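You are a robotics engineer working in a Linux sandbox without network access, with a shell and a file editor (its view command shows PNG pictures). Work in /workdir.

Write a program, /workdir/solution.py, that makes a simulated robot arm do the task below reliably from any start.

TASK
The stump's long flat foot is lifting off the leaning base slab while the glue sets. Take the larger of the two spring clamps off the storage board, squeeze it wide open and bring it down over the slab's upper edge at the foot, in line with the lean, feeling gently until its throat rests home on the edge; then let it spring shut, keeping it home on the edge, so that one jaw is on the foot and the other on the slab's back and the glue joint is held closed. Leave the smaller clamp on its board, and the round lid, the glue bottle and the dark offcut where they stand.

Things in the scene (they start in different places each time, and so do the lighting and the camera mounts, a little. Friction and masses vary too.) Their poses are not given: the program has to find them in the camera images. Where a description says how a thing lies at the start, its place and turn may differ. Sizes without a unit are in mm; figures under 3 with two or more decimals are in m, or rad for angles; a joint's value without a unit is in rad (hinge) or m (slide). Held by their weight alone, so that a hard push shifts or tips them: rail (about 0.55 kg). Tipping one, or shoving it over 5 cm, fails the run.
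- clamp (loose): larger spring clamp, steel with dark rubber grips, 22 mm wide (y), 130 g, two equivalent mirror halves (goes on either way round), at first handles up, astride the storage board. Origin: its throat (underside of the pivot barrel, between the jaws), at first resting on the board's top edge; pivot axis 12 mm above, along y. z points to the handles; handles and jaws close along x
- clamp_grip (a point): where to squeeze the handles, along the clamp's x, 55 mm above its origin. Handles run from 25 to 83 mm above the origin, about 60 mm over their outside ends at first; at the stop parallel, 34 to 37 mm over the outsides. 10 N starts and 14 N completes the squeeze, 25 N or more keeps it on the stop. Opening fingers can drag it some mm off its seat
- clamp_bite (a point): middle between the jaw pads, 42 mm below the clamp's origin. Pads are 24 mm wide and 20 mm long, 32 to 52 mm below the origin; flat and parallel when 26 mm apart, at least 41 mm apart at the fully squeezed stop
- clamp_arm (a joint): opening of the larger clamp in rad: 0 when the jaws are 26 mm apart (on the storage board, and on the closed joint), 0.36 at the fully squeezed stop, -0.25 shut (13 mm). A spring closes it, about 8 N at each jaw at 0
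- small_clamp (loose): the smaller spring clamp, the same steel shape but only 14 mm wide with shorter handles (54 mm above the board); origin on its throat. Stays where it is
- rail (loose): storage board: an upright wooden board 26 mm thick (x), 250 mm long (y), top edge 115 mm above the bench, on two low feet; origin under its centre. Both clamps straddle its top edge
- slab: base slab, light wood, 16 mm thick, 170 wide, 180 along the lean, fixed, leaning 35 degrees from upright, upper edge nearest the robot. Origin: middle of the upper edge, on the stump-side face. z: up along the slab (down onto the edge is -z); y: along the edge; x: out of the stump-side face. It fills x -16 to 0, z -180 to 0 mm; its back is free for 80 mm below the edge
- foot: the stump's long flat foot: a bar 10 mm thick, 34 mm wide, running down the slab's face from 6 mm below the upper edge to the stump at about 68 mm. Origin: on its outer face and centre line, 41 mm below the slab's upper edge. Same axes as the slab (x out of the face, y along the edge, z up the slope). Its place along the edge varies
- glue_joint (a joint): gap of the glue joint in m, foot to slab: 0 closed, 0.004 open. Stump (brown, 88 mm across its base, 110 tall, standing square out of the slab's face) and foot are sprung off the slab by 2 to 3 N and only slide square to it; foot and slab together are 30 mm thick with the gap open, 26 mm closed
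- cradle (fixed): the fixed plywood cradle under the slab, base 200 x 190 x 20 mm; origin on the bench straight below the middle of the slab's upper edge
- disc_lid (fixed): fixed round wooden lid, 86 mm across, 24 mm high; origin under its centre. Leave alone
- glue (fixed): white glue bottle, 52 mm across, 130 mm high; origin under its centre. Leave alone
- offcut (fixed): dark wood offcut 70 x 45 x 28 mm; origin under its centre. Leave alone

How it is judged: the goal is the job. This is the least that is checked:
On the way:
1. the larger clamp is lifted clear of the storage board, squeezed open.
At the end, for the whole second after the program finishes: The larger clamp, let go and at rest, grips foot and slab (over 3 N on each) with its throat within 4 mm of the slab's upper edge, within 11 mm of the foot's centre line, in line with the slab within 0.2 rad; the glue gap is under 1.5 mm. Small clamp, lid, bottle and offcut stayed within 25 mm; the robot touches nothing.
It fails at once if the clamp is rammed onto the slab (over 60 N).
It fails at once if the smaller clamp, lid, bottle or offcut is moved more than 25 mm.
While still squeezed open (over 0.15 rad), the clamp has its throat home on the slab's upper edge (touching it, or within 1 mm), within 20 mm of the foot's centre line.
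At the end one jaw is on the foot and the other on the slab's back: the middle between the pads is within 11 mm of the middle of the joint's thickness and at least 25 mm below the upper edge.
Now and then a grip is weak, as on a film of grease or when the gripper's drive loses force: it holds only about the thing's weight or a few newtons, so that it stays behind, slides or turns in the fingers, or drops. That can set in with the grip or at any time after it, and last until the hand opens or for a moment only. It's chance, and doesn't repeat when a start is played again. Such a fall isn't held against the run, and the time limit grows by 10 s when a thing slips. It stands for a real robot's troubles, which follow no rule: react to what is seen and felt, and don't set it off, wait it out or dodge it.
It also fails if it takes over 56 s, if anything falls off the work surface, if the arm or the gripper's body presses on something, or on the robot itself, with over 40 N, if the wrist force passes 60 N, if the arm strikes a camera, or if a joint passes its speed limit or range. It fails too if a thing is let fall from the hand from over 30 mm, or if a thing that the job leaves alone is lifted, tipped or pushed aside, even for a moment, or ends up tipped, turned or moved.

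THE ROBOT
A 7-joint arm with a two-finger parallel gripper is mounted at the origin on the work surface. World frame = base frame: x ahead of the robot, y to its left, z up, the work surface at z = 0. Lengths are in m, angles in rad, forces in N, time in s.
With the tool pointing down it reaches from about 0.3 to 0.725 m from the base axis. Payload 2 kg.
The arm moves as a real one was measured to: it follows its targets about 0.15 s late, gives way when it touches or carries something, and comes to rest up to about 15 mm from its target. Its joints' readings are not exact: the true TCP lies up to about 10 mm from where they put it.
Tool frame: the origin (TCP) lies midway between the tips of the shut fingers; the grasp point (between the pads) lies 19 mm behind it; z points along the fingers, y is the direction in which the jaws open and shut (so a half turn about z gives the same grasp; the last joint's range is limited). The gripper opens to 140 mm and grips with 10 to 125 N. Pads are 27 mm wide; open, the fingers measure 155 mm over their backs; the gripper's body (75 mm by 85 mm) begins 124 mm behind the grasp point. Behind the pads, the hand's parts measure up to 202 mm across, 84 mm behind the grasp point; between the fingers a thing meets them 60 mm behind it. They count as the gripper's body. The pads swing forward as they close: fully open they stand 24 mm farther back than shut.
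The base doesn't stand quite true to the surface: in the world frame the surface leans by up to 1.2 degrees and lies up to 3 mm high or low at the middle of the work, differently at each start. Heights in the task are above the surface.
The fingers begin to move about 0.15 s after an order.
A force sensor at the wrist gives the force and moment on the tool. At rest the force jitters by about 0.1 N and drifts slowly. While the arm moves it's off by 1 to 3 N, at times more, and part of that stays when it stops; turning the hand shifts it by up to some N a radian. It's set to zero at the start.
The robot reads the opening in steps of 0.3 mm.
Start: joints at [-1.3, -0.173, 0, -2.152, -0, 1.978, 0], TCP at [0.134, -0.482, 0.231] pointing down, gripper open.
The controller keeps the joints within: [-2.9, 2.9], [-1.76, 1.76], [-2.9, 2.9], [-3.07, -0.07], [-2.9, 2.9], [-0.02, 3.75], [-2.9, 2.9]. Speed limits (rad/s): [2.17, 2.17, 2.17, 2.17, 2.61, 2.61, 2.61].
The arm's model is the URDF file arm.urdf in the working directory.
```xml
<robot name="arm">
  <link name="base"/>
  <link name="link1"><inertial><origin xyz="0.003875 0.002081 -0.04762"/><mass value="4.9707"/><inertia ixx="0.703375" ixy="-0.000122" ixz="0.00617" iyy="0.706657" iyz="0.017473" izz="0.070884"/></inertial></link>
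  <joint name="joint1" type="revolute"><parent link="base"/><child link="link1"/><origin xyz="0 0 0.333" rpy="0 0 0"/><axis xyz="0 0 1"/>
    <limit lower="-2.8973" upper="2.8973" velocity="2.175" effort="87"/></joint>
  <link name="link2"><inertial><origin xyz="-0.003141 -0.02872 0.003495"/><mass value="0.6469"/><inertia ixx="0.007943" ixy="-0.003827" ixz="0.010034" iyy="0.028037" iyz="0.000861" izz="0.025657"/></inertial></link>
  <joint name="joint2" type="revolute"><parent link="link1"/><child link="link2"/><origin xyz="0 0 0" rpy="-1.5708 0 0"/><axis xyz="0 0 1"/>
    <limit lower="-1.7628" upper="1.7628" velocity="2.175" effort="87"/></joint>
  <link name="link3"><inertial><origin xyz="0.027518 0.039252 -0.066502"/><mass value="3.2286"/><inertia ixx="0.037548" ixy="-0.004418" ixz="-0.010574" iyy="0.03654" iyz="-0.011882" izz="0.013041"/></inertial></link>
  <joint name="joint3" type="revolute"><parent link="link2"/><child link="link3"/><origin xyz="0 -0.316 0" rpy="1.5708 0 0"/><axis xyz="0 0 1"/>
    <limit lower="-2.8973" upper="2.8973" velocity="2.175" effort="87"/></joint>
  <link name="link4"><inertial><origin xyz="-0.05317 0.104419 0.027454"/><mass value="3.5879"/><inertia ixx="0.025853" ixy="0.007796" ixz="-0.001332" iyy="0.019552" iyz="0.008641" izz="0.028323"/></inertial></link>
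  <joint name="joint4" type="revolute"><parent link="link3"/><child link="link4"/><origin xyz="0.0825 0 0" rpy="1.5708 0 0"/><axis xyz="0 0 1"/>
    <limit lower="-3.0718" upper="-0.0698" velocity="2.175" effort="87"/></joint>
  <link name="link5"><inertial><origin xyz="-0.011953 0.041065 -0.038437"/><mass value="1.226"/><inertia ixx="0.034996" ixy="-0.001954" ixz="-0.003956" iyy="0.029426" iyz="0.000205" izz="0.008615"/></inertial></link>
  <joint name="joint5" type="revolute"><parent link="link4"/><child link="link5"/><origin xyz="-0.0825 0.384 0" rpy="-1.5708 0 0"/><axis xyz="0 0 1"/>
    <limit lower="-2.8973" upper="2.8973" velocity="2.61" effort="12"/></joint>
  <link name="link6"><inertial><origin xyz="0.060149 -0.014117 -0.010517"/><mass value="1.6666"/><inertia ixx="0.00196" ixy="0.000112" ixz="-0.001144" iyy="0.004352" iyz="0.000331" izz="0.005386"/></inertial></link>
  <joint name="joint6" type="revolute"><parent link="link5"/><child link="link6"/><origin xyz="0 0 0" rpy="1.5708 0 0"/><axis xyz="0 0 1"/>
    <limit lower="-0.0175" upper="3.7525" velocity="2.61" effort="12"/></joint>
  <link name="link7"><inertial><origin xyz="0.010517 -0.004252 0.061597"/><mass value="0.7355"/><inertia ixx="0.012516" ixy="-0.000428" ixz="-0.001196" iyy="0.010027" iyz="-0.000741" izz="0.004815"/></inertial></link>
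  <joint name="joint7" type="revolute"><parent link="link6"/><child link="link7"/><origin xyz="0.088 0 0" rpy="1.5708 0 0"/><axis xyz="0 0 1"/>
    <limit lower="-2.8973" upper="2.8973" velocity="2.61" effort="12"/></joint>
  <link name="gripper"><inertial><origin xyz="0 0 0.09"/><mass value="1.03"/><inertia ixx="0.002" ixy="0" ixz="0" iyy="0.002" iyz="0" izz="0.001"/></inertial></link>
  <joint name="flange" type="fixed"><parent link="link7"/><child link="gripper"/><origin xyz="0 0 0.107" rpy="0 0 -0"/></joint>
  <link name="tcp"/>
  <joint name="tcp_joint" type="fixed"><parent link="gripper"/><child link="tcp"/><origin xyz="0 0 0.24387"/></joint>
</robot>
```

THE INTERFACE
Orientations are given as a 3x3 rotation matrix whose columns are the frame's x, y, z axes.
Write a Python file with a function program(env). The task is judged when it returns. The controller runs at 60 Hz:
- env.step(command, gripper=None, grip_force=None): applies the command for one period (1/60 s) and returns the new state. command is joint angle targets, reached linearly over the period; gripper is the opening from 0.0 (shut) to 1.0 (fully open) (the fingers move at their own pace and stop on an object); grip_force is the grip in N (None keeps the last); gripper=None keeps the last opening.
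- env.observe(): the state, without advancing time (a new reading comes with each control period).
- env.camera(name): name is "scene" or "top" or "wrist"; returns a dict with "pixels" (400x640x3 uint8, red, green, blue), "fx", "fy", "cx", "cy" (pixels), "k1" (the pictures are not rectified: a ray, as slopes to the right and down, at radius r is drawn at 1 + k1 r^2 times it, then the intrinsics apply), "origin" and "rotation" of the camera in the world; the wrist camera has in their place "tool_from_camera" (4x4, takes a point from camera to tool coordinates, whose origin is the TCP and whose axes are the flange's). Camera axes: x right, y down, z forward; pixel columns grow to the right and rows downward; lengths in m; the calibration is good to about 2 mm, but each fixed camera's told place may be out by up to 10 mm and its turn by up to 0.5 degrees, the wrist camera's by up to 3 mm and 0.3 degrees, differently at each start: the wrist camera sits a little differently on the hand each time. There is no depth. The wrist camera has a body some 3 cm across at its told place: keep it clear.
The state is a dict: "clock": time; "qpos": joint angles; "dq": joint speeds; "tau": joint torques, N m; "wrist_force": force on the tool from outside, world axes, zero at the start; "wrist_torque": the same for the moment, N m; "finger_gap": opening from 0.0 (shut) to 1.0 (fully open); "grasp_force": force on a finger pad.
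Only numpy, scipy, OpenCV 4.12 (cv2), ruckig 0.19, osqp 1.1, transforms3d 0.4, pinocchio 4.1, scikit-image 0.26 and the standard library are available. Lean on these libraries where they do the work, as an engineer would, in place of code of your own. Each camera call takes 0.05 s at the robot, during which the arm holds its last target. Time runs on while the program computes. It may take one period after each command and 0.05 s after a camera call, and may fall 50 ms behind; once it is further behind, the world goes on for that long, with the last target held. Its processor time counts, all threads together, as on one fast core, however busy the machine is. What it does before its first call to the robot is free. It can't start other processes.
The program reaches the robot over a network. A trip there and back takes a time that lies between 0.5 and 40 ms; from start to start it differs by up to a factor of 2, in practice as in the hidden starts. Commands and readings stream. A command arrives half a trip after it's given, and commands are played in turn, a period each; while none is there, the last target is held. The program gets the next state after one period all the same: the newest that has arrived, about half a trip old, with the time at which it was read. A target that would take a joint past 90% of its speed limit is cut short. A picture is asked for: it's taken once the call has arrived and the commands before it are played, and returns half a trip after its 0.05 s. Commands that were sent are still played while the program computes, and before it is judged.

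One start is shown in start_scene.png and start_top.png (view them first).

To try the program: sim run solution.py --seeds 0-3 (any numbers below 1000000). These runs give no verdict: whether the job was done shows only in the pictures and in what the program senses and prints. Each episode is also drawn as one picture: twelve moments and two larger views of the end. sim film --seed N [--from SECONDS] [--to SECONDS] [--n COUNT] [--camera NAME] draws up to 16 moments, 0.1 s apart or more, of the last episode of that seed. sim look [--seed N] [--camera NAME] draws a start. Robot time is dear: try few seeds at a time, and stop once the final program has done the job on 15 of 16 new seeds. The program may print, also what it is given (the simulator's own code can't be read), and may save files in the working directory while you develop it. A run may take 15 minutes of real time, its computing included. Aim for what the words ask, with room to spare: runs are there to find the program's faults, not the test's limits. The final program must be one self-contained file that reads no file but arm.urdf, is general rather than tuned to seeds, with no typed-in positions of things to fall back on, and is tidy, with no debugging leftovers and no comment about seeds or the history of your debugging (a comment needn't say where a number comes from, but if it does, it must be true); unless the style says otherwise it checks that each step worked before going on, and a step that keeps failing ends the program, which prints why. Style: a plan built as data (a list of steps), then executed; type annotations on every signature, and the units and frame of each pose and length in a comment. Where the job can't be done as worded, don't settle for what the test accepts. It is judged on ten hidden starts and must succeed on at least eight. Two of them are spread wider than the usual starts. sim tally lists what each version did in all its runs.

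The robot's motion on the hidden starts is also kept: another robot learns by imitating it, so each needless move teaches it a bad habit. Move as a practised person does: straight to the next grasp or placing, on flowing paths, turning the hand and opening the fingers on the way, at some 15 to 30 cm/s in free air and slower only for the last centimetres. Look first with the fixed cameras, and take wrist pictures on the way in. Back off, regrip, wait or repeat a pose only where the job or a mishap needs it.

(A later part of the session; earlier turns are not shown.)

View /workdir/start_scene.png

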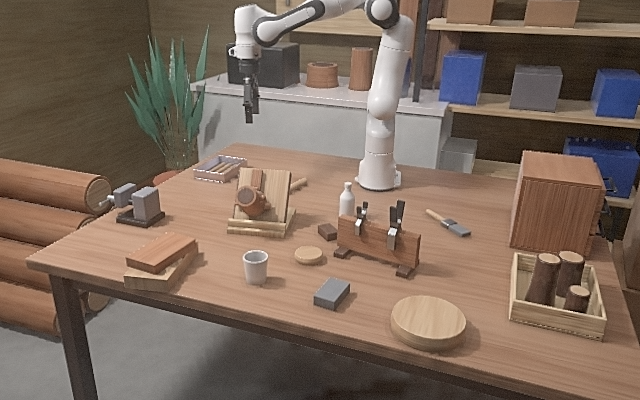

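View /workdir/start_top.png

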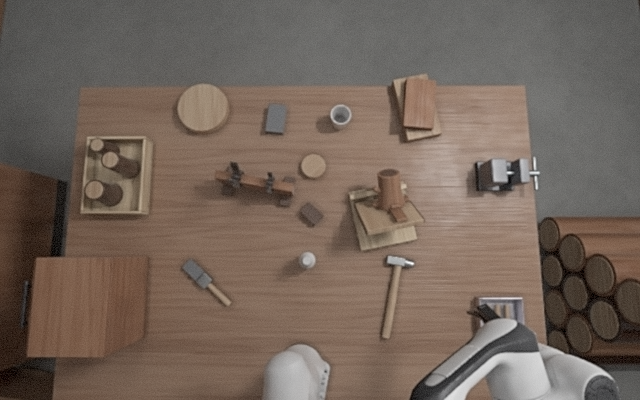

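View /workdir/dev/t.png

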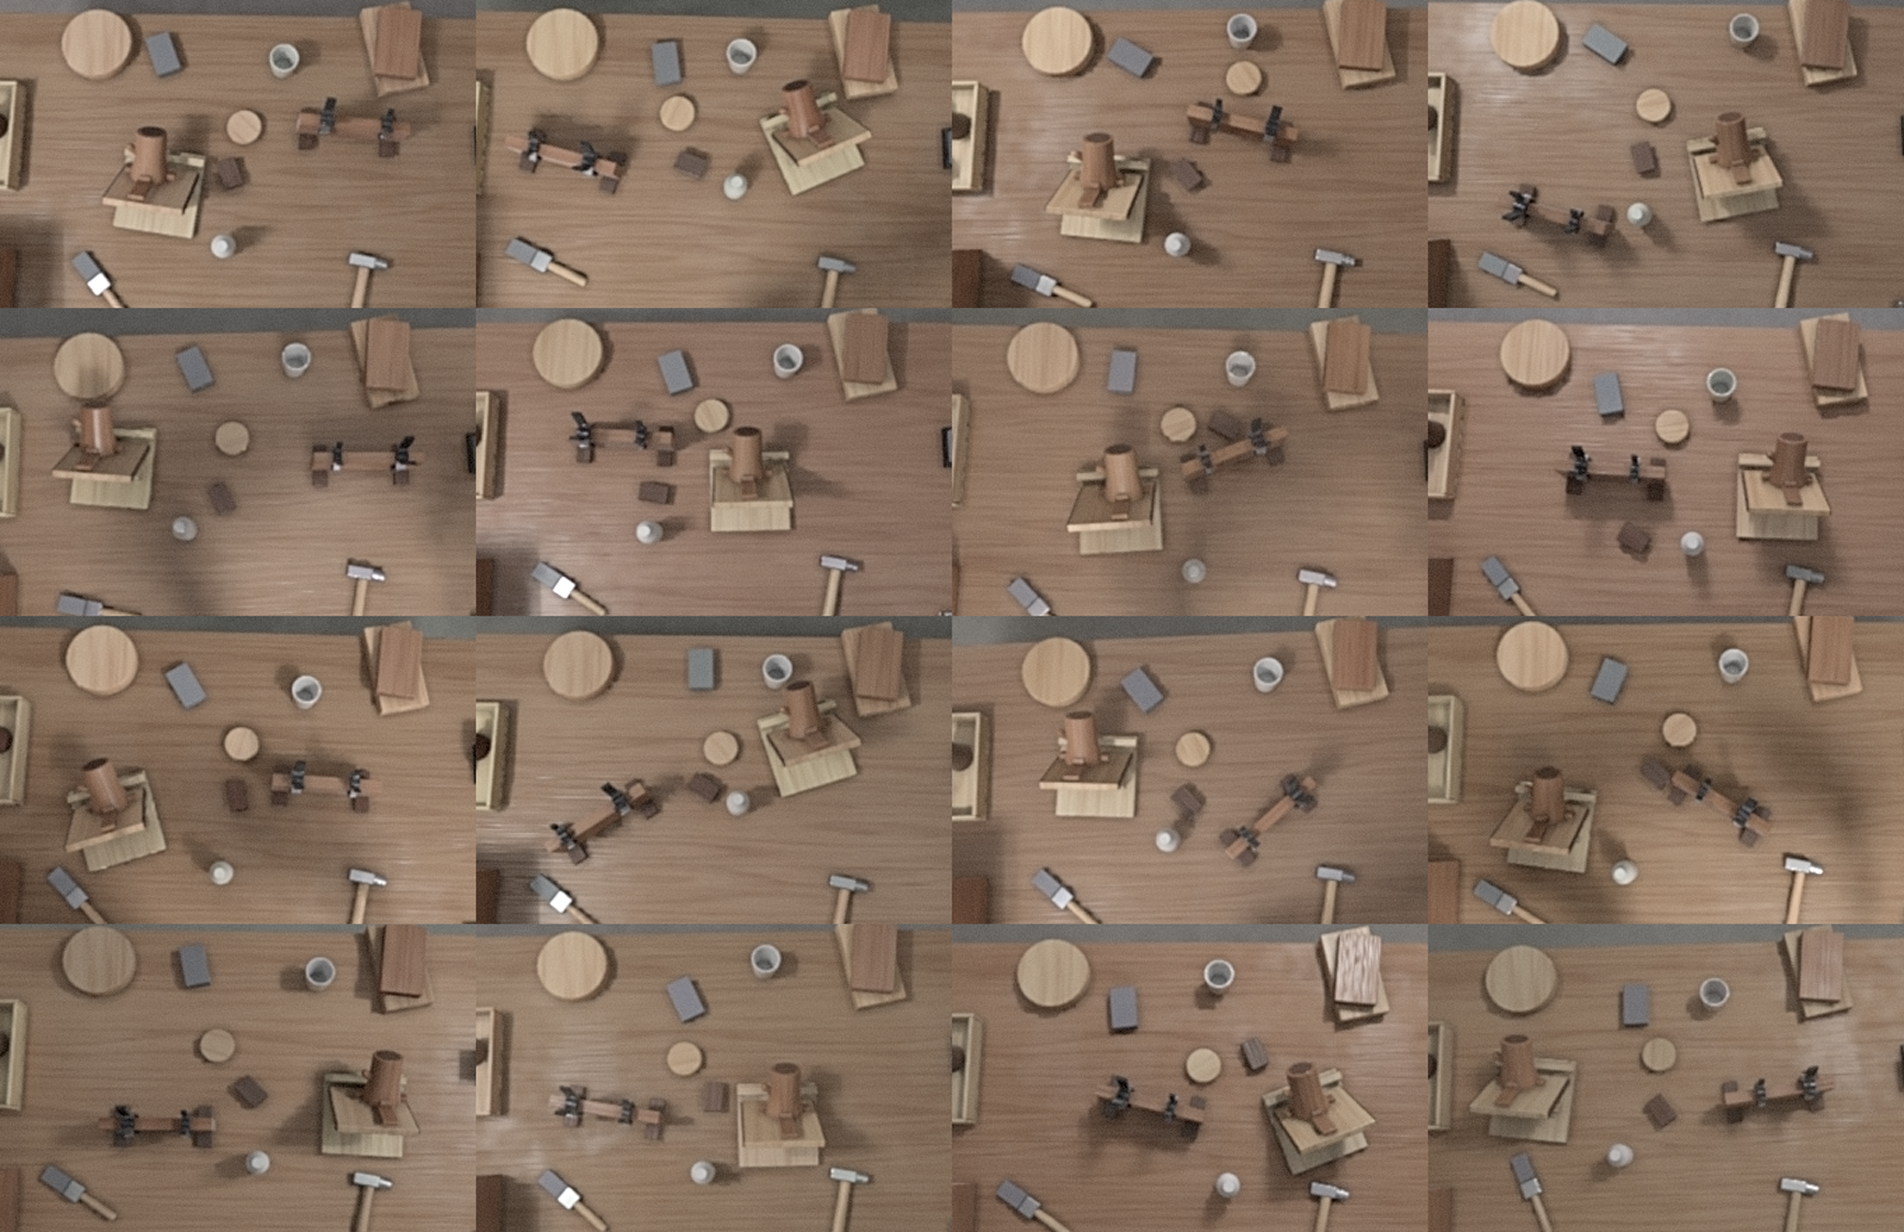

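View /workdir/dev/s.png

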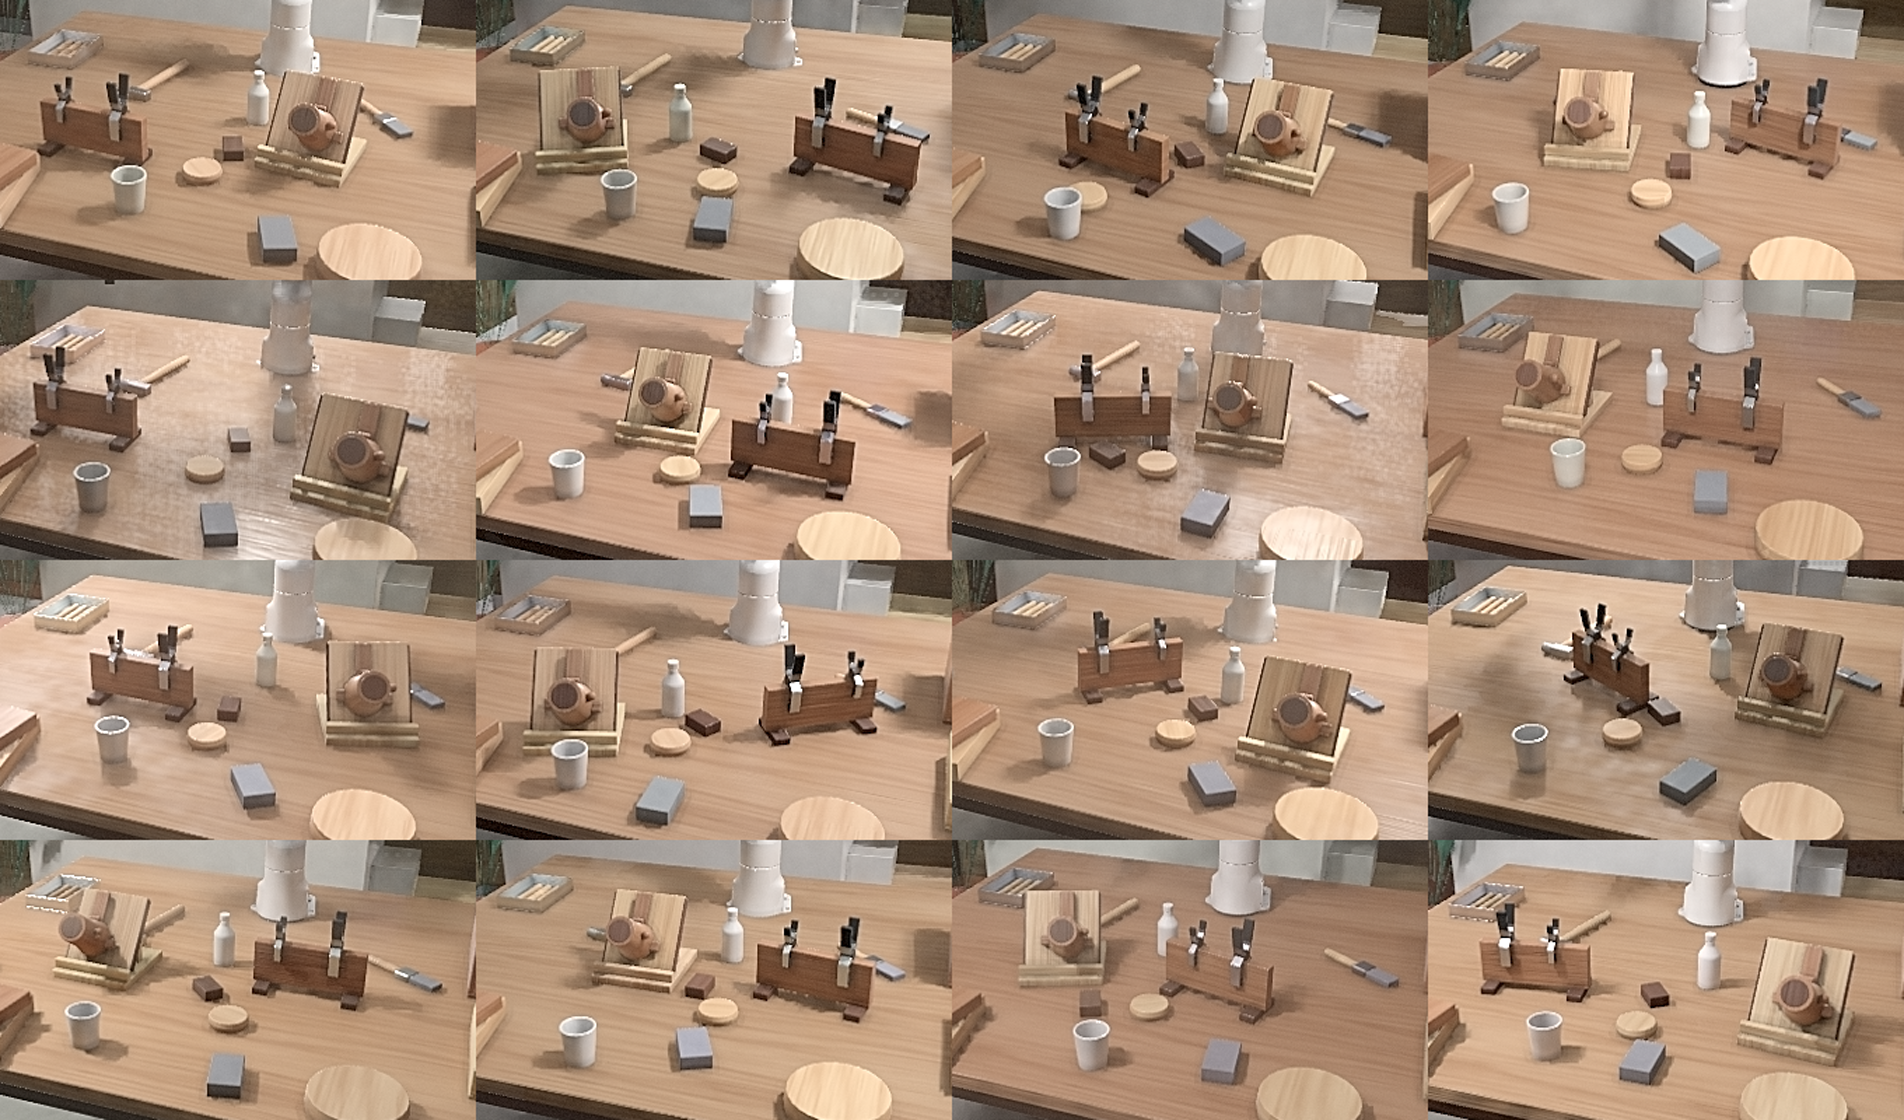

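```bash
cd /workdir; cat > dev/z.py <<'E'
import pickle,cv2,numpy as np
d=pickle.load(open(f'dev/data/start_1.pkl','rb'))
a=d['top']['pixels'][120:240,140:440]; b=d['scene']['pixels'][160:290,200:500]
cv2.imwrite('dev/z.png',cv2.resize(np.vstack([a,b])[...,::-1],None,fx=6,fy=6,interpolation=cv2.INTER_CUBIC))
E
python3 dev/z.py
```

View /workdir/dev/z.png

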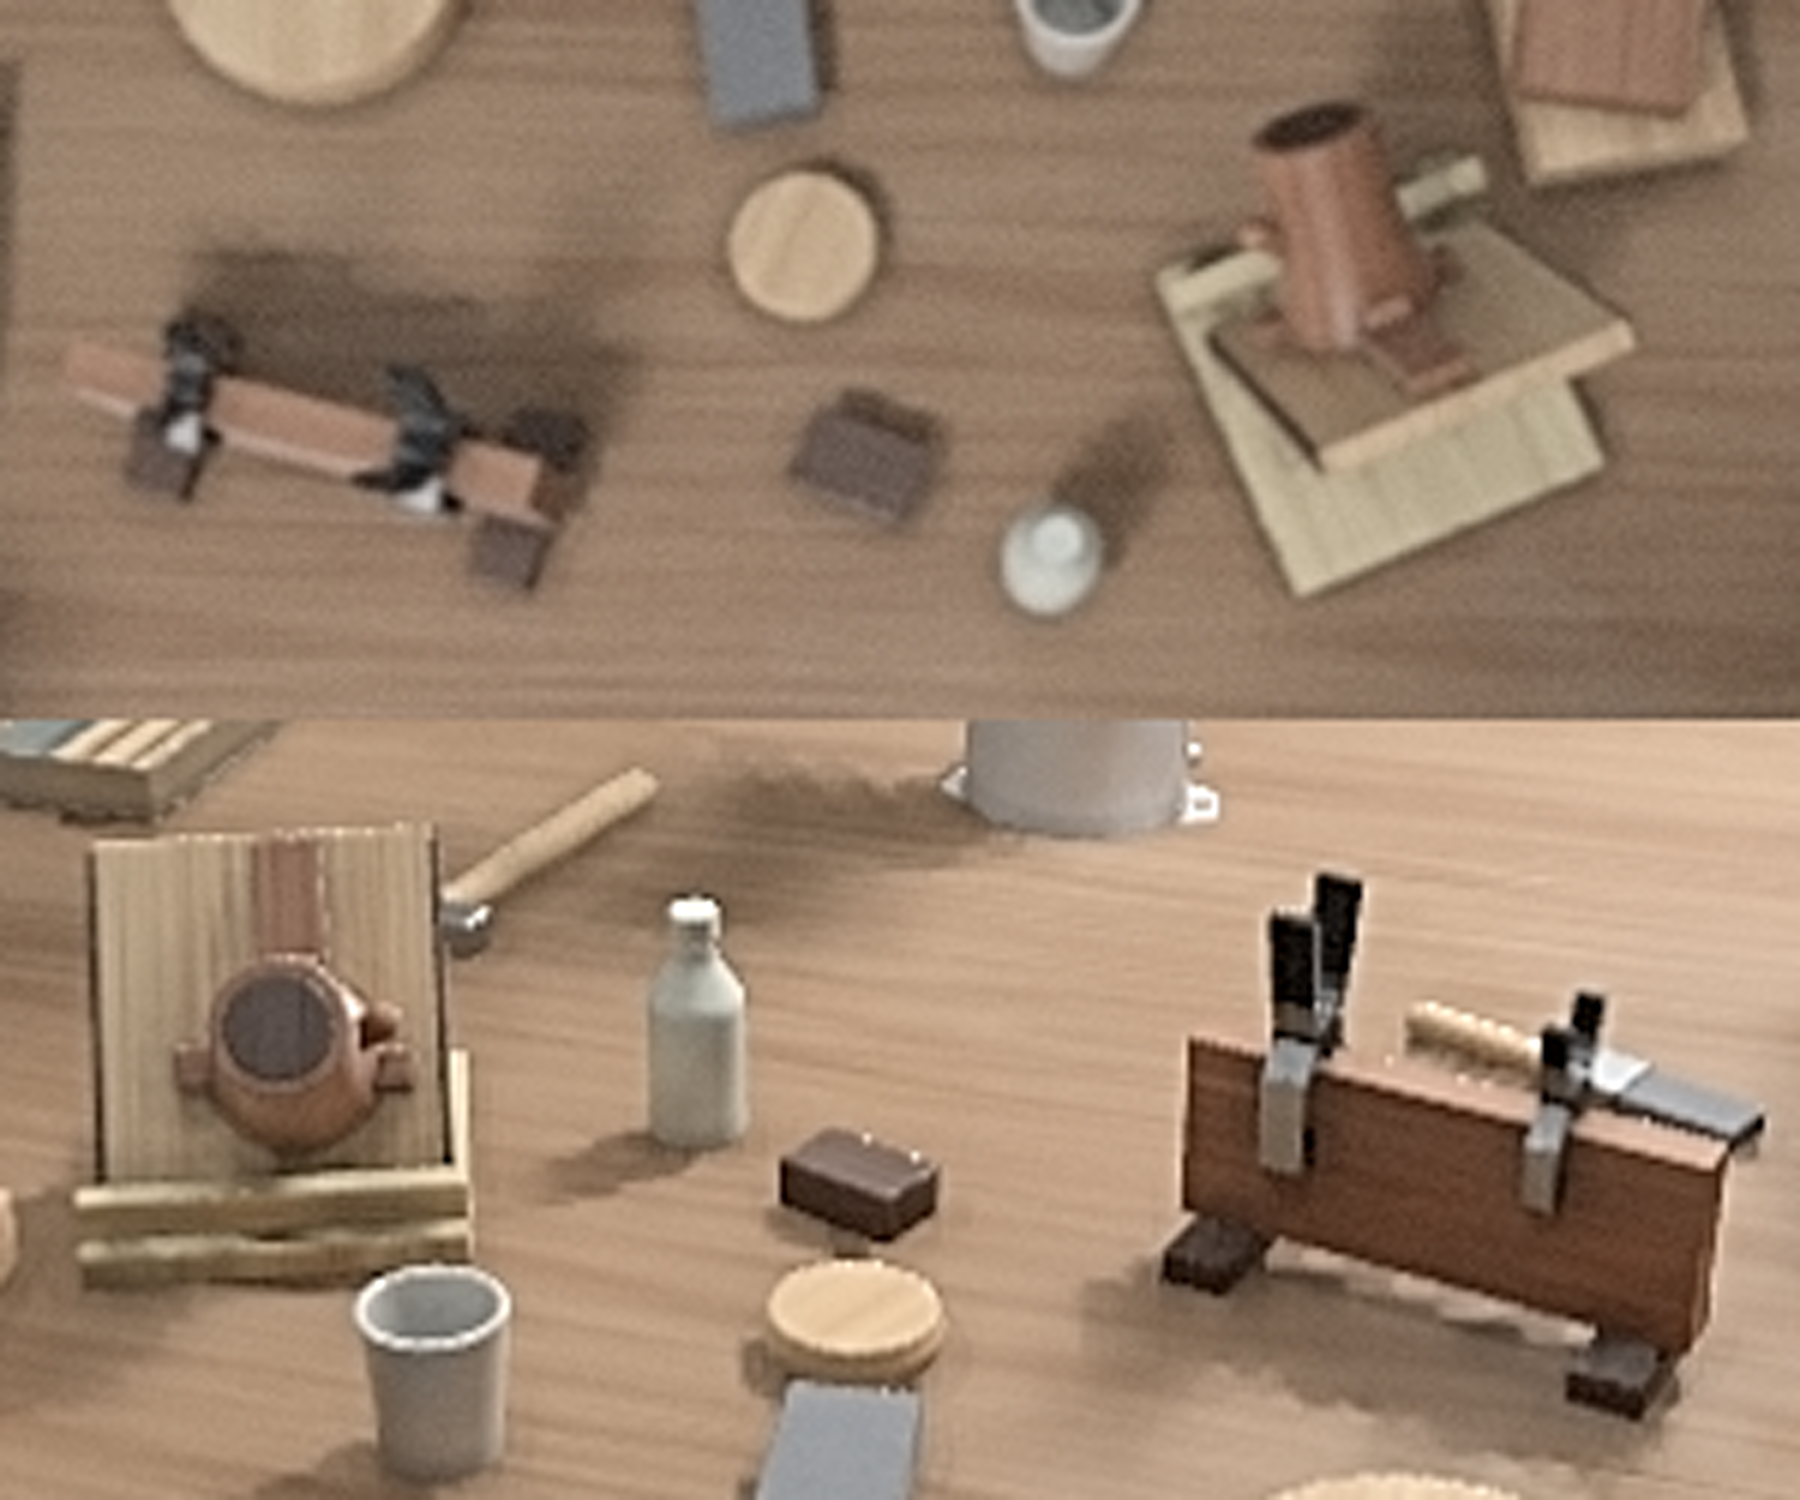

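```bash
cd /workdir; cat > dev/lib.py <<'E'
import numpy as np, pickle, cv2, pinocchio as pin
from scipy.spatial.transform import Rotation as Rot
np.set_printoptions(precision=4,suppress=True,linewidth=160)
M=pin.buildModelFromUrdf('/workdir/arm.urdf'); D=M.createData(); F=M.getFrameId('tcp')
def fk(q):
    pin.framesForwardKinematics(M,D,np.asarray(q,float)); return D.oMf[F].homogeneous.copy()
def ik(T,q,n=100):
    q=np.array(q,float)
    for _ in range(n):
        C=fk(q); e=np.r_[T[:3,3]-C[:3,3],pin.log3(T[:3,:3]@C[:3,:3].T)]
        J=pin.computeFrameJacobian(M,D,q,F,pin.LOCAL_WORLD_ALIGNED)
        Ji=J.T@np.linalg.inv(J@J.T+1e-4*np.eye(6))
        z=np.zeros(7); z[2]=-q[2]*.3
        dq=Ji@e+(np.eye(7)-Ji@J)@z
        q+=dq*min(1,.3/max(1e-9,abs(dq).max()))
    return q
def pose(R=np.eye(3),p=(0,0,0)):
    T=np.eye(4);T[:3,:3]=R;T[:3,3]=p;return T
def rz(a): return Rot.from_euler('z',a).as_matrix()
def ry(a): return Rot.from_euler('y',a).as_matrix()
def rx(a): return Rot.from_euler('x',a).as_matrix()
def campose(c,q=None):
    return pose(c['rotation'],c['origin']) if 'origin' in c else fk(q)@c['tool_from_camera']
def ray(c,T,uv):
    d=np.array([(uv[0]-c['cx'])/c['fx'],(uv[1]-c['cy'])/c['fy']]);u=d.copy()
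    for _ in range(10): u=d/(1+c['k1']*u@u)
    r=T[:3,:3]@np.r_[u,1]; return T[:3,3],r/np.linalg.norm(r)
def proj(c,T,P):
    p=(np.atleast_2d(P)-T[:3,3])@T[:3,:3]; u=p[:,:2]/p[:,2:]; u=u*(1+c['k1']*(u**2).sum(1))[:,None]
    return u*[c['fx'],c['fy']]+[c['cx'],c['cy']]
def tri(rays):
    A=sum(np.eye(3)-np.outer(r,r) for o,r in rays); b=sum((np.eye(3)-np.outer(r,r))@o for o,r in rays)
    return np.linalg.solve(A,b)
E
cat > dev/t1.py <<'E'
from lib import *
d=pickle.load(open('data/start_1.pkl','rb'))
def T(a,b):
    return tri([ray(d['top'],campose(d['top']),(140+a[0]/6-.5,120+a[1]/6-.5)),ray(d['scene'],campose(d['scene']),(200+b[0]/6-.5,160+(b[1]-720)/6-.5))])
print('slab',T((1625,318),(88,845)),T((1318,452),(437,825)))
print('cradle',T((1155,272),(470,1235)))
print('board',T((540,455),(1188,1042)),T((72,340),(1720,1172)))
print('clamp',T((405,372),(1292,915)),T((370,482),(1338,875)))
print(fk(d['state']['qpos']))
E
cd dev; python3 t1.py
```

```text
slab [ 0.6273 -0.3651  0.1605] [ 0.5542 -0.2071  0.1645]
cradle [ 0.6808 -0.1397  0.004 ]
board [0.5538 0.186  0.102 ] [0.6087 0.4316 0.1018]
clamp [0.5808 0.2352 0.187 ] [0.5273 0.2481 0.1874]
[[ 0.2675 -0.9636 -0.0009  0.1337]
 [-0.9636 -0.2675  0.0032 -0.4816]
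 [-0.0034 -0.     -1.      0.2294]
 [ 0.      0.      0.      1.    ]]
```

```bash
cd /workdir; cat dev/lib.py > dev/survey.py; cat >> dev/survey.py <<'E'
def program(env):
    s=env.observe(); q=np.array(s['qpos']); log=[]; pics=[]
    def go(T,dur,g=None):
        nonlocal q
        q1=ik(T,q); n=int(60*max(dur,abs(q1-q).max()/0.9))
        for i in range(n+36):
            u=min(1,(i+1)/n); u=u**3*(10-15*u+6*u*u); c=q+(q1-q)*u
            s=env.step(c,g); log.append((c,s))
        q=q1
        pics.append((env.camera('wrist'),env.observe()))
        print(q1, (fk(s['qpos'])[:3,3]-T[:3,3])*1000, s['wrist_force'])
    S=pose(rz(.433)@ry(-np.radians(35)),(.59,-.286,.17))
    C=pose(rz(-.22),(.554,.242,.115))
    G=np.array([[0,-1,0],[-1,0,0],[0,0,-1.]])
    go(S@pose(G,(0,0,.2)),1.5,.65)
    go(S@pose(G,(0,0,.10)),1)
    go(S@pose(G,(0,-.05,.045)),1)
    go(S@pose(ry(.6)@G,(.08,-.05,.08)),1)
    go(S@pose(rx(-.6)@G,(0,.03,.09)),1)
    go(C@pose(G,(0,0,.25)),2)
    go(C@pose(G,(0,0,.16)),1)
    go(C@pose(G,(0,0,.11)),1)
    go(C@pose(ry(-.6)@G,(-.06,-.05,.11)),1)
    go(C@pose(G,(0,0,.16)),1,0)
    go(C@pose(rx(.9)@G,(0,-.08,.05)),1.5,1)
    pickle.dump((pics,log),open('/workdir/dev/data/survey1.pkl','wb'))
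E
sim run dev/survey.py --seeds 1; cd dev; python3 -c "
from lib import *
p,l=pickle.load(open('data/survey1.pkl','rb'))
im=[a['pixels'] for a,b in p]; im.append(im[0]*0)
cv2.imwrite('z.png',np.vstack([np.hstack(im[r*3:r*3+3]) for r in range(4)])[...,::-1])"
```

View /workdir/dev/z.png

```text
seed 1: ran (23.75 s)
  peaks (forces smoothed over 0.04 s; joint_speed as a share of its limit): {'wrist_N': 6.58, 'joint_speed': 0.93}
  printed:
    [-0.9059 -0.1338  0.     -2.0089  0.645   1.9511  0.0083] [-3.9813 -3.895  -6.3047] [-0.2669  0.0984  0.4969]
    [-0.776  -0.0347  0.     -2.104   0.7114  2.1773 -0.0238] [-4.2425  1.21   -4.969 ] [-0.4066  0.4505 -0.0609]
    [-0.7493  0.1786  0.     -1.948   0.7401  2.2354 -0.0497] [-6.5453  1.9716 -5.2454] [-0.1878  0.2988  0.2904]
    [-0.4789  0.5239  0.     -1.0887  0.0086  1.6193  0.6585] [ 3.9408  1.1299 -2.8152] [0.6563 0.3135 0.1556]
    [-0.3002 -0.3349 -0.0765 -2.7525  0.5673  3.2662  0.3556] [-0.0309  0.9995 -6.862 ] [-0.6641  0.295   0.5424]
    [-2.6548 -1.6986  0.0618 -1.3971  2.9378  0.3077  2.0752] [ 7.6269 -8.3054 -1.5489] [-0.2813  0.0994  0.5498]
    [-2.7166 -1.9762  0.0104 -1.6723  3.1097  0.3041  2.1812] [  9.298  -37.1577 130.476 ] [-0.8111 -0.36   -0.2504]
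    [-2.7284 -2.1151  0.0011 -1.7821  3.1387  0.333   2.2007] [  4.6978 -45.4882 211.7638] [-0.9456  0.061  -0.0513]
    [-2.281  -2.6642 -0.     -2.5746  2.1678  0.6464  1.7022] [-47.3061 -43.2215 407.353 ] [-1.6323 -0.3777 -0.9355]
    [-2.6914 -1.9756  0.0304 -1.6715  3.0486  0.3055  2.1404] [  9.3772 -26.7598 129.836 ] [-0.4944  0.3594 -0.0095]
    [-3.4536 -2.8854  0.     -2.3268  4.3809  0.97    2.4474] [  38.2448 -107.8898  569.4618] [-1.1956  0.35   -0.9727]
seed 1 drawn, picture: /workdir/pics/film_17_1.png
1 run
```

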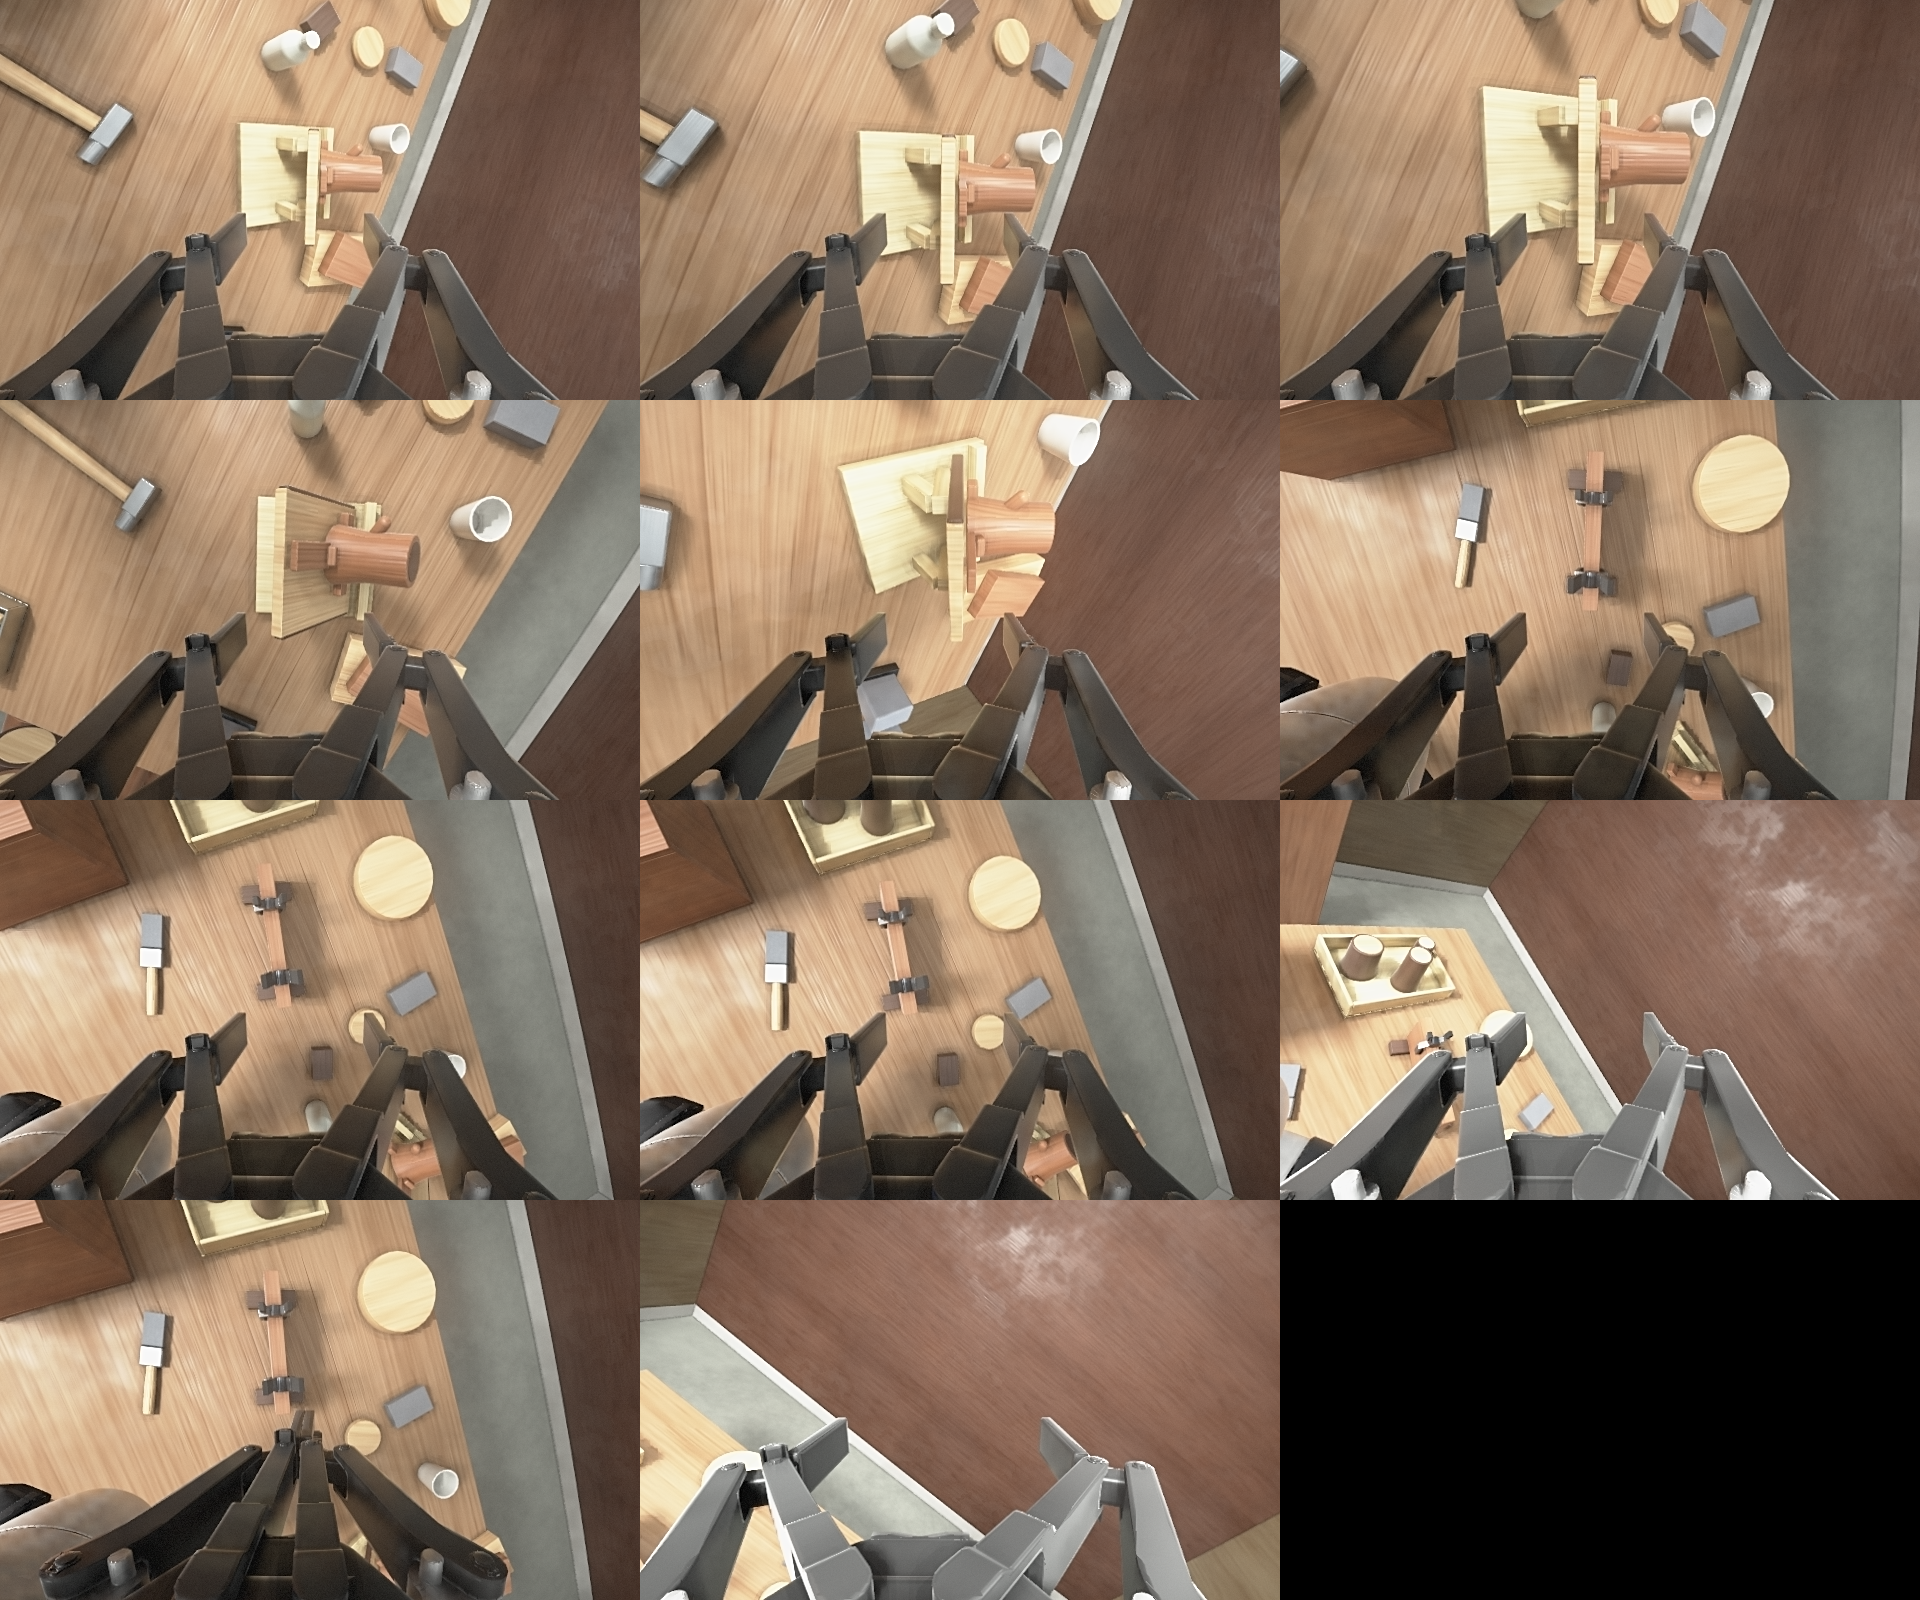

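```bash
cd /workdir; python3 - <<'E'
s=open('dev/lib.py').read()
s=s.replace("    q=np.array(q,float)\n","    q=np.array([np.arctan2(T[1,3],T[0,3]),0,0,-2.1,0,2.1,1.4])\n")
open('dev/lib.py','w').write(s)
v=open('dev/survey.py').read()
v=s+v[v.index('def program'):v.index('    go(S@pose(G,(0,0,.2))')]+'''    go(C@pose(G,(0,0,.20)),2.5,.65)
    go(C@pose(G,(0,0,.11)),1)
    go(C@pose(G,(0,-.07,.10)),.7)
    go(C@pose(ry(-.7)@G,(-.06,-.05,.09)),1)
    go(C@pose(ry(-1.1)@G,(-.09,-.05,.07)),.7)
    go(C@pose(rx(.6)@G,(0,-.08,.07)),1.5,1)
    go(C@pose(rx(1.1)@G,(0,-.09,.04)),1,1)
    pickle.dump((pics,log),open('/workdir/dev/data/survey2.pkl','wb'))
'''
open('dev/survey.py','w').write(v)
E
cd dev; python3 -c "
from lib import *
C=pose(rz(-.22),(.554,.242,.115))
G=np.array([[0,-1,0],[-1,0,0],[0,0,-1.]])
for T in [pose(ry(-.7)@G,(-.06,-.05,.09)),pose(ry(-1.1)@G,(-.09,-.05,.07)),pose(rx(.6)@G,(0,-.08,.07)),pose(rx(1.1)@G,(0,-.09,.04))]: print(ik(C@T,0))
p,l=pickle.load(open('data/survey1.pkl','rb'))
for i in range(0,480,6):
    c,s=l[i]; print(i,round(s['clock'],3),(s['qpos']-c)*1000,s['wrist_force'],round(s['finger_gap'],3))
"; python3 -c "import matplotlib"
```

```text
[ 0.6034 -0.408   0.     -2.6705 -0.9905  2.5412  3.1601]
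[ 0.9174 -0.3303  0.     -2.8251 -1.6021  2.1988  3.9702]
[ 0.015  -0.0748 -0.     -2.2987  0.7618  2.2217  1.329 ]
[-0.2548  0.1679 -0.     -2.3261  1.2475  1.9209  0.6969]
0 0.017 [-0.0047 -0.0011 -0.0007  0.001  -0.0081 -0.0008  0.0012] [ 0.09   -0.3326 -0.0855] 0.999
6 0.117 [-1.6455 -0.0546  0.0006 -0.5917 -2.6905  0.1137 -0.0329] [ 0.2045 -0.1125  0.3103] 0.999
12 0.217 [ -9.4502   0.2133  -0.0009  -3.4112 -15.4683   0.6546  -0.201 ] [ 0.1181 -0.035  -0.3194] 0.915
18 0.317 [-24.9774  -0.5459  -0.0033  -9.5056 -42.7203   1.8269  -0.556 ] [-1.0225  0.0387  0.1945] 0.736
24 0.417 [-42.2012  -2.9633   0.2102 -19.1615 -73.2207   3.6854  -1.1253] [-1.6686  0.3482  0.3653] 0.651
30 0.517 [ -57.2105   -6.2266    2.1019  -29.3939 -100.3892    6.1938   -1.8846] [-2.4737  1.1028  0.5344] 0.651
36 0.617 [ -69.2954  -10.1488    5.6146  -36.656  -123.2131    9.2014   -2.8032] [-2.5195  1.0393 -1.0694] 0.651
42 0.717 [ -77.4628  -14.4401    9.0541  -41.7901 -139.5748   12.5273   -3.8168] [ 0.2071 -0.4045 -2.5972] 0.651
48 0.817 [ -80.7156  -17.9928   11.6745  -45.2198 -147.7045   15.9309   -4.8542] [-0.8594  0.5428 -1.1531] 0.651
54 0.917 [ -78.3741  -19.6303   13.3696  -46.2041 -146.6758   19.1713   -5.7984] [-1.5973  0.2372 -1.0629] 0.651
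60 1.017 [ -70.7461  -19.512    14.3915  -44.5675 -136.6311   22.0372   -6.5741] [ 0.4014 -1.1485  1.177 ] 0.651
66 1.117 [ -58.8074  -18.3869   14.806   -40.8205 -118.7248   24.3391   -7.2535] [-0.9196 -0.4124 -0.4701] 0.651
72 1.217 [-44.2726 -16.8958  14.8217 -35.8086 -95.1255  25.9693  -7.7526] [ 0.5456  0.8188 -0.0726] 0.651
78 1.317 [-29.5176 -15.318   14.82   -30.4317 -69.0135  26.9155  -8.0427] [0.7984 0.3636 1.9573] 0.651
84 1.417 [-17.1238 -13.7619  14.8212 -25.6233 -44.6209  27.2869  -8.1525] [1.4333 0.7366 0.2563] 0.651
90 1.517 [-10.0567 -12.3924  14.8206 -22.4466 -27.2072  27.3306  -8.1663] [0.4055 0.0978 0.5925] 0.651
96 1.617 [ -9.1983 -11.4474  14.5224 -21.5318 -19.8296  27.3298  -8.1624] [-0.0891  0.8209 -0.0051] 0.651
102 1.717 [ -9.1999 -10.7786  13.129  -21.5204 -17.5702  27.3282  -8.1659] [-0.3423 -0.0769  0.0623] 0.651
108 1.817 [ -9.2002 -10.4493  12.4837 -21.5209 -16.7239  27.3309  -8.1657] [-0.4353  0.0236 -0.1153] 0.651
114 1.917 [ -9.2018 -10.4324  12.4775 -21.5138 -16.3837  27.3282  -8.1657] [-0.5863 -0.0008 -0.0372] 0.651
120 2.017 [ -9.2009 -10.436   12.4778 -21.5141 -16.2769  27.3286  -8.1633] [-0.3938  0.2185  0.2642] 0.651
126 2.183 [ -9.2072 -10.4359  12.4767 -21.5064 -16.2401  27.3195  -8.1627] [-0.4327  0.2408 -0.1184] 0.651
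132 2.283 [-10.9216 -11.746   12.4793 -20.2533 -17.1108  24.3358  -7.7352] [-0.1728  0.1051  0.0534] 0.651
138 2.383 [-18.4504 -17.3296  12.4766 -14.7096 -20.7056  11.1537  -5.8686] [-0.3277  0.0659  0.2081] 0.651
144 2.483 [-31.4493 -26.0603  12.4784  -3.8448 -26.5272 -14.6926  -2.1925] [-0.6751  0.1144  0.2383] 0.651
150 2.583 [-44.7667 -32.8858  12.4776  11.4505 -32.9356 -51.0592   2.9785] [-0.6288  0.7108  0.8699] 0.651
156 2.683 [-53.4361 -33.4699  12.4788  26.8363 -37.8633 -83.1463   8.9123] [-0.7306 -0.9466  2.0667] 0.651
162 2.783 [-53.692  -27.8151  12.4772  33.8178 -39.8155 -91.1528  14.6863] [-0.3665  0.3514  2.6894] 0.651
168 2.883 [-46.5304 -17.3906  12.4787  33.2436 -38.8348 -82.9287  19.4202] [-0.7436  0.6891  0.2646] 0.651
174 2.983 [-35.1125  -5.0674  12.4786  28.4473 -35.4668 -65.5079  22.3533] [-0.5165  0.1704 -1.0406] 0.651
180 3.083 [-23.2469   5.9024  12.4805  21.8906 -30.7251 -45.2806  22.4069] [ 0.0641  0.1509 -1.6708] 0.651
186 3.183 [-15.195   12.3743  12.4817  16.3964 -26.7512 -29.8889  21.4512] [ 0.2663  0.3631 -0.7813] 0.651
192 3.283 [-13.6561  13.1119  12.3934  14.7376 -25.1808 -24.9757  21.0689] [-0.0122  0.4677  0.0167] 0.651
198 3.383 [-13.6563  13.1119  11.2606  14.7374 -24.3649 -23.8769  20.3581] [-0.429  -0.1651  0.048 ] 0.651
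204 3.483 [-13.6553  13.1112  10.6063  14.7398 -23.9684 -23.863   19.9264] [-0.2922  0.3259  0.2149] 0.651
210 3.583 [-13.6549  13.1114  10.5904  14.7378 -23.8443 -23.8605  19.9174] [-0.4409  0.2237 -0.0394] 0.651
216 3.683 [-13.6582  13.111   10.5913  14.7384 -23.8036 -23.8625  19.9167] [-0.1332  0.2761  0.1809] 0.651
222 3.842 [-13.6561  13.101   10.5932  14.7292 -23.7872 -23.8629  19.9167] [-0.2669  0.234   0.1847] 0.651
228 3.942 [-14.0101  10.287   10.596   12.6742 -24.1628 -24.6308  20.258 ] [-0.2062  0.3554 -0.0476] 0.651
234 4.042 [-15.5648  -2.1429  10.5945   3.5819 -25.7352 -27.9216  21.738 ] [-0.4405  0.6523  0.0768] 0.651
240 4.142 [-18.5095 -26.3094  10.5928 -14.246  -28.1875 -32.9425  24.186 ] [-0.2779  0.7378  0.4739] 0.651
246 4.242 [-21.1634 -56.2826  10.5948 -39.3157 -29.9355 -34.2195  26.1239] [-0.5546  0.2206  0.6212] 0.651
252 4.342 [-21.8446 -80.4902  10.5925 -64.0252 -30.4597 -30.1497  26.3737] [-0.871   0.3414  0.9021] 0.651
258 4.442 [-20.8098 -89.0291  10.5925 -75.4398 -30.1637 -24.8027  26.0336] [-0.7747 -0.0586  1.1343] 0.651
264 4.542 [-18.8428 -80.4013  10.5907 -71.6937 -28.9373 -19.3789  24.7788] [0.6213 0.2208 1.1527] 0.651
270 4.642 [-16.4707 -58.9167  10.5929 -56.882  -26.8759 -14.309   22.3873] [ 1.2681 -0.4362  0.2543] 0.651
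276 4.742 [-14.135  -32.257   10.5926 -36.8039 -24.5372 -10.3184  19.6577] [ 1.1756 -0.0845 -0.2565] 0.651
282 4.842 [-12.5825 -10.3408  10.5911 -18.625  -22.88    -8.8425  17.8911] [ 0.6351 -0.0008 -0.3088] 0.651
288 4.942 [-12.2565  -1.1153  10.5937  -8.9741 -22.4899  -8.8433  17.6556] [ 0.254  -0.2535 -0.1603] 0.651
294 5.042 [-12.2449  -0.5455  10.5906  -6.0297 -22.4886  -8.8453  17.6572] [-0.4576  0.2914  0.4982] 0.651
300 5.142 [-12.2475  -0.5434  10.5911  -4.8117 -22.4927  -8.8402  17.6573] [-0.0408  0.0774  0.6083] 0.651
306 5.242 [-12.2457  -0.5415  10.592   -4.7891 -22.4892  -8.8441  17.6587] [-0.4288  0.3804  0.4388] 0.651
312 5.342 [-12.2457  -0.5437  10.59    -4.7892 -22.4918  -8.8432  17.6561] [-0.1897  0.3362  0.3824] 0.651
318 5.508 [-12.2571  -0.5585  10.5925  -4.8268 -22.4588  -8.8145  17.6267] [-0.1099  0.2604  0.3936] 0.651
324 5.608 [-15.8231  -5.1122  10.5959 -16.1583 -12.8121  -0.6897   8.2863] [-0.3309  0.3343  0.4409] 0.651
330 5.708 [-30.7949 -25.2435  10.5946 -65.3696  29.8325  35.2226 -32.9922] [-1.2694 -0.2446 -1.1107] 0.651
336 5.808 [ -53.6556  -63.2064   10.5947 -152.4138  111.9295  105.3762 -113.8884] [-2.8787 -1.1535 -1.8195] 0.651
342 5.908 [ -74.0216 -107.3142   10.7519 -245.3286  193.0122  178.9457 -198.6676] [-3.6981  0.2108 -2.48  ] 0.651
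348 6.008 [ -84.6361 -143.1659   12.4739 -310.9586  243.2867  227.4786 -243.297 ] [-1.7466 -0.8432  0.0406] 0.651
354 6.108 [ -82.6217 -160.5901   14.7959 -335.8546  257.204   248.3048 -249.4581] [0.2346 1.8448 0.5327] 0.651
360 6.208 [ -69.856  -155.774    15.6839 -318.6876  233.5183  237.9224 -223.249 ] [1.1703 1.667  1.6503] 0.651
366 6.308 [ -50.8257 -131.2331   15.6834 -264.4905  178.733   198.4018 -172.5958] [1.9114 1.2102 0.1242] 0.651
372 6.408 [ -30.3348  -94.7146   15.6838 -186.6417  108.7797  141.0003 -109.8394] [1.9888 2.3039 1.7671] 0.651
378 6.508 [ -14.8795  -58.8411   15.3798 -112.2844   49.4197   87.3217  -56.8004] [1.4452 0.6199 0.6991] 0.651
384 6.608 [ -9.9157 -35.5641  13.4632 -69.2673  22.2165  57.9506 -33.2935] [ 0.3628  0.7565 -0.2679] 0.651
390 6.708 [ -9.9048 -23.3938   9.9024 -50.7905  15.2225  46.3615 -28.114 ] [-0.7851 -1.0203  0.8668] 0.651
396 6.808 [ -9.9076 -18.154    7.962  -43.2787  13.9063  41.7284 -26.8933] [ 0.4334  0.3695 -0.3979] 0.651
402 6.908 [ -9.8458 -16.9978   7.9577 -40.3095  13.7304  39.3255 -25.8003] [ 0.254   0.4035 -0.1474] 0.651
408 7.008 [ -9.8456 -16.9978   7.9562 -38.8009  13.732   37.846  -25.3691] [0.5362 0.2555 0.2749] 0.651
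414 7.167 [ -9.8449 -16.9841   7.9598 -38.3456  13.7249  37.2683 -25.1658] [0.5136 0.2831 0.0417] 0.651
420 7.267 [-10.2625 -14.9837   8.1374 -34.4698  12.4248  33.3601 -24.4342] [0.6155 0.2333 0.1254] 0.651
426 7.367 [-12.2572  -5.2106   9.0065 -15.534    6.0661  14.6134 -20.9894] [0.3146 0.1569 0.2666] 0.651
432 7.467 [-16.0246  16.592   10.9482  26.6988  -8.1159 -27.1898 -13.2986] [ 0.2823 -0.217   0.4393] 0.651
438 7.567 [-20.4159  52.5806  14.1551  96.3606 -31.5347 -96.0152  -0.6053] [-0.8856 -0.1687 -0.0511] 0.651
444 7.667 [ -24.4845  101.6196   18.6559  185.5801  -59.8477 -170.7412   17.2237] [-0.5414 -2.1005  0.6219] 0.651
450 7.767 [ -28.8508  152.0917   24.3528  269.8163  -81.8884 -231.2902   39.7971] [ 0.4431 -1.6366  1.5052] 0.651
456 7.867 [ -33.8233  194.5937   30.5558  340.2173 -100.3238 -282.7691   63.0719] [-0.0859  0.2239 -0.4438] 0.651
462 7.967 [ -38.1784  224.4645   33.9725  392.105  -113.9634 -324.4028   76.4851] [2.0938 0.878  0.789 ] 0.651
468 8.067 [ -41.7848  240.2976   34.4115  421.9615 -122.5027 -351.615    82.3446] [-0.619   2.5972 -1.0433] 0.651
474 8.167 [ -44.8831  242.4868   33.2985  435.5987 -125.8388 -359.1738   82.8707] [ 1.5986 -0.2134 -0.3469] 0.651
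Traceback (most recent call last):
  File "<string>", line 1, in <module>
    import matplotlib
ModuleNotFoundError: No module named 'matplotlib'
```

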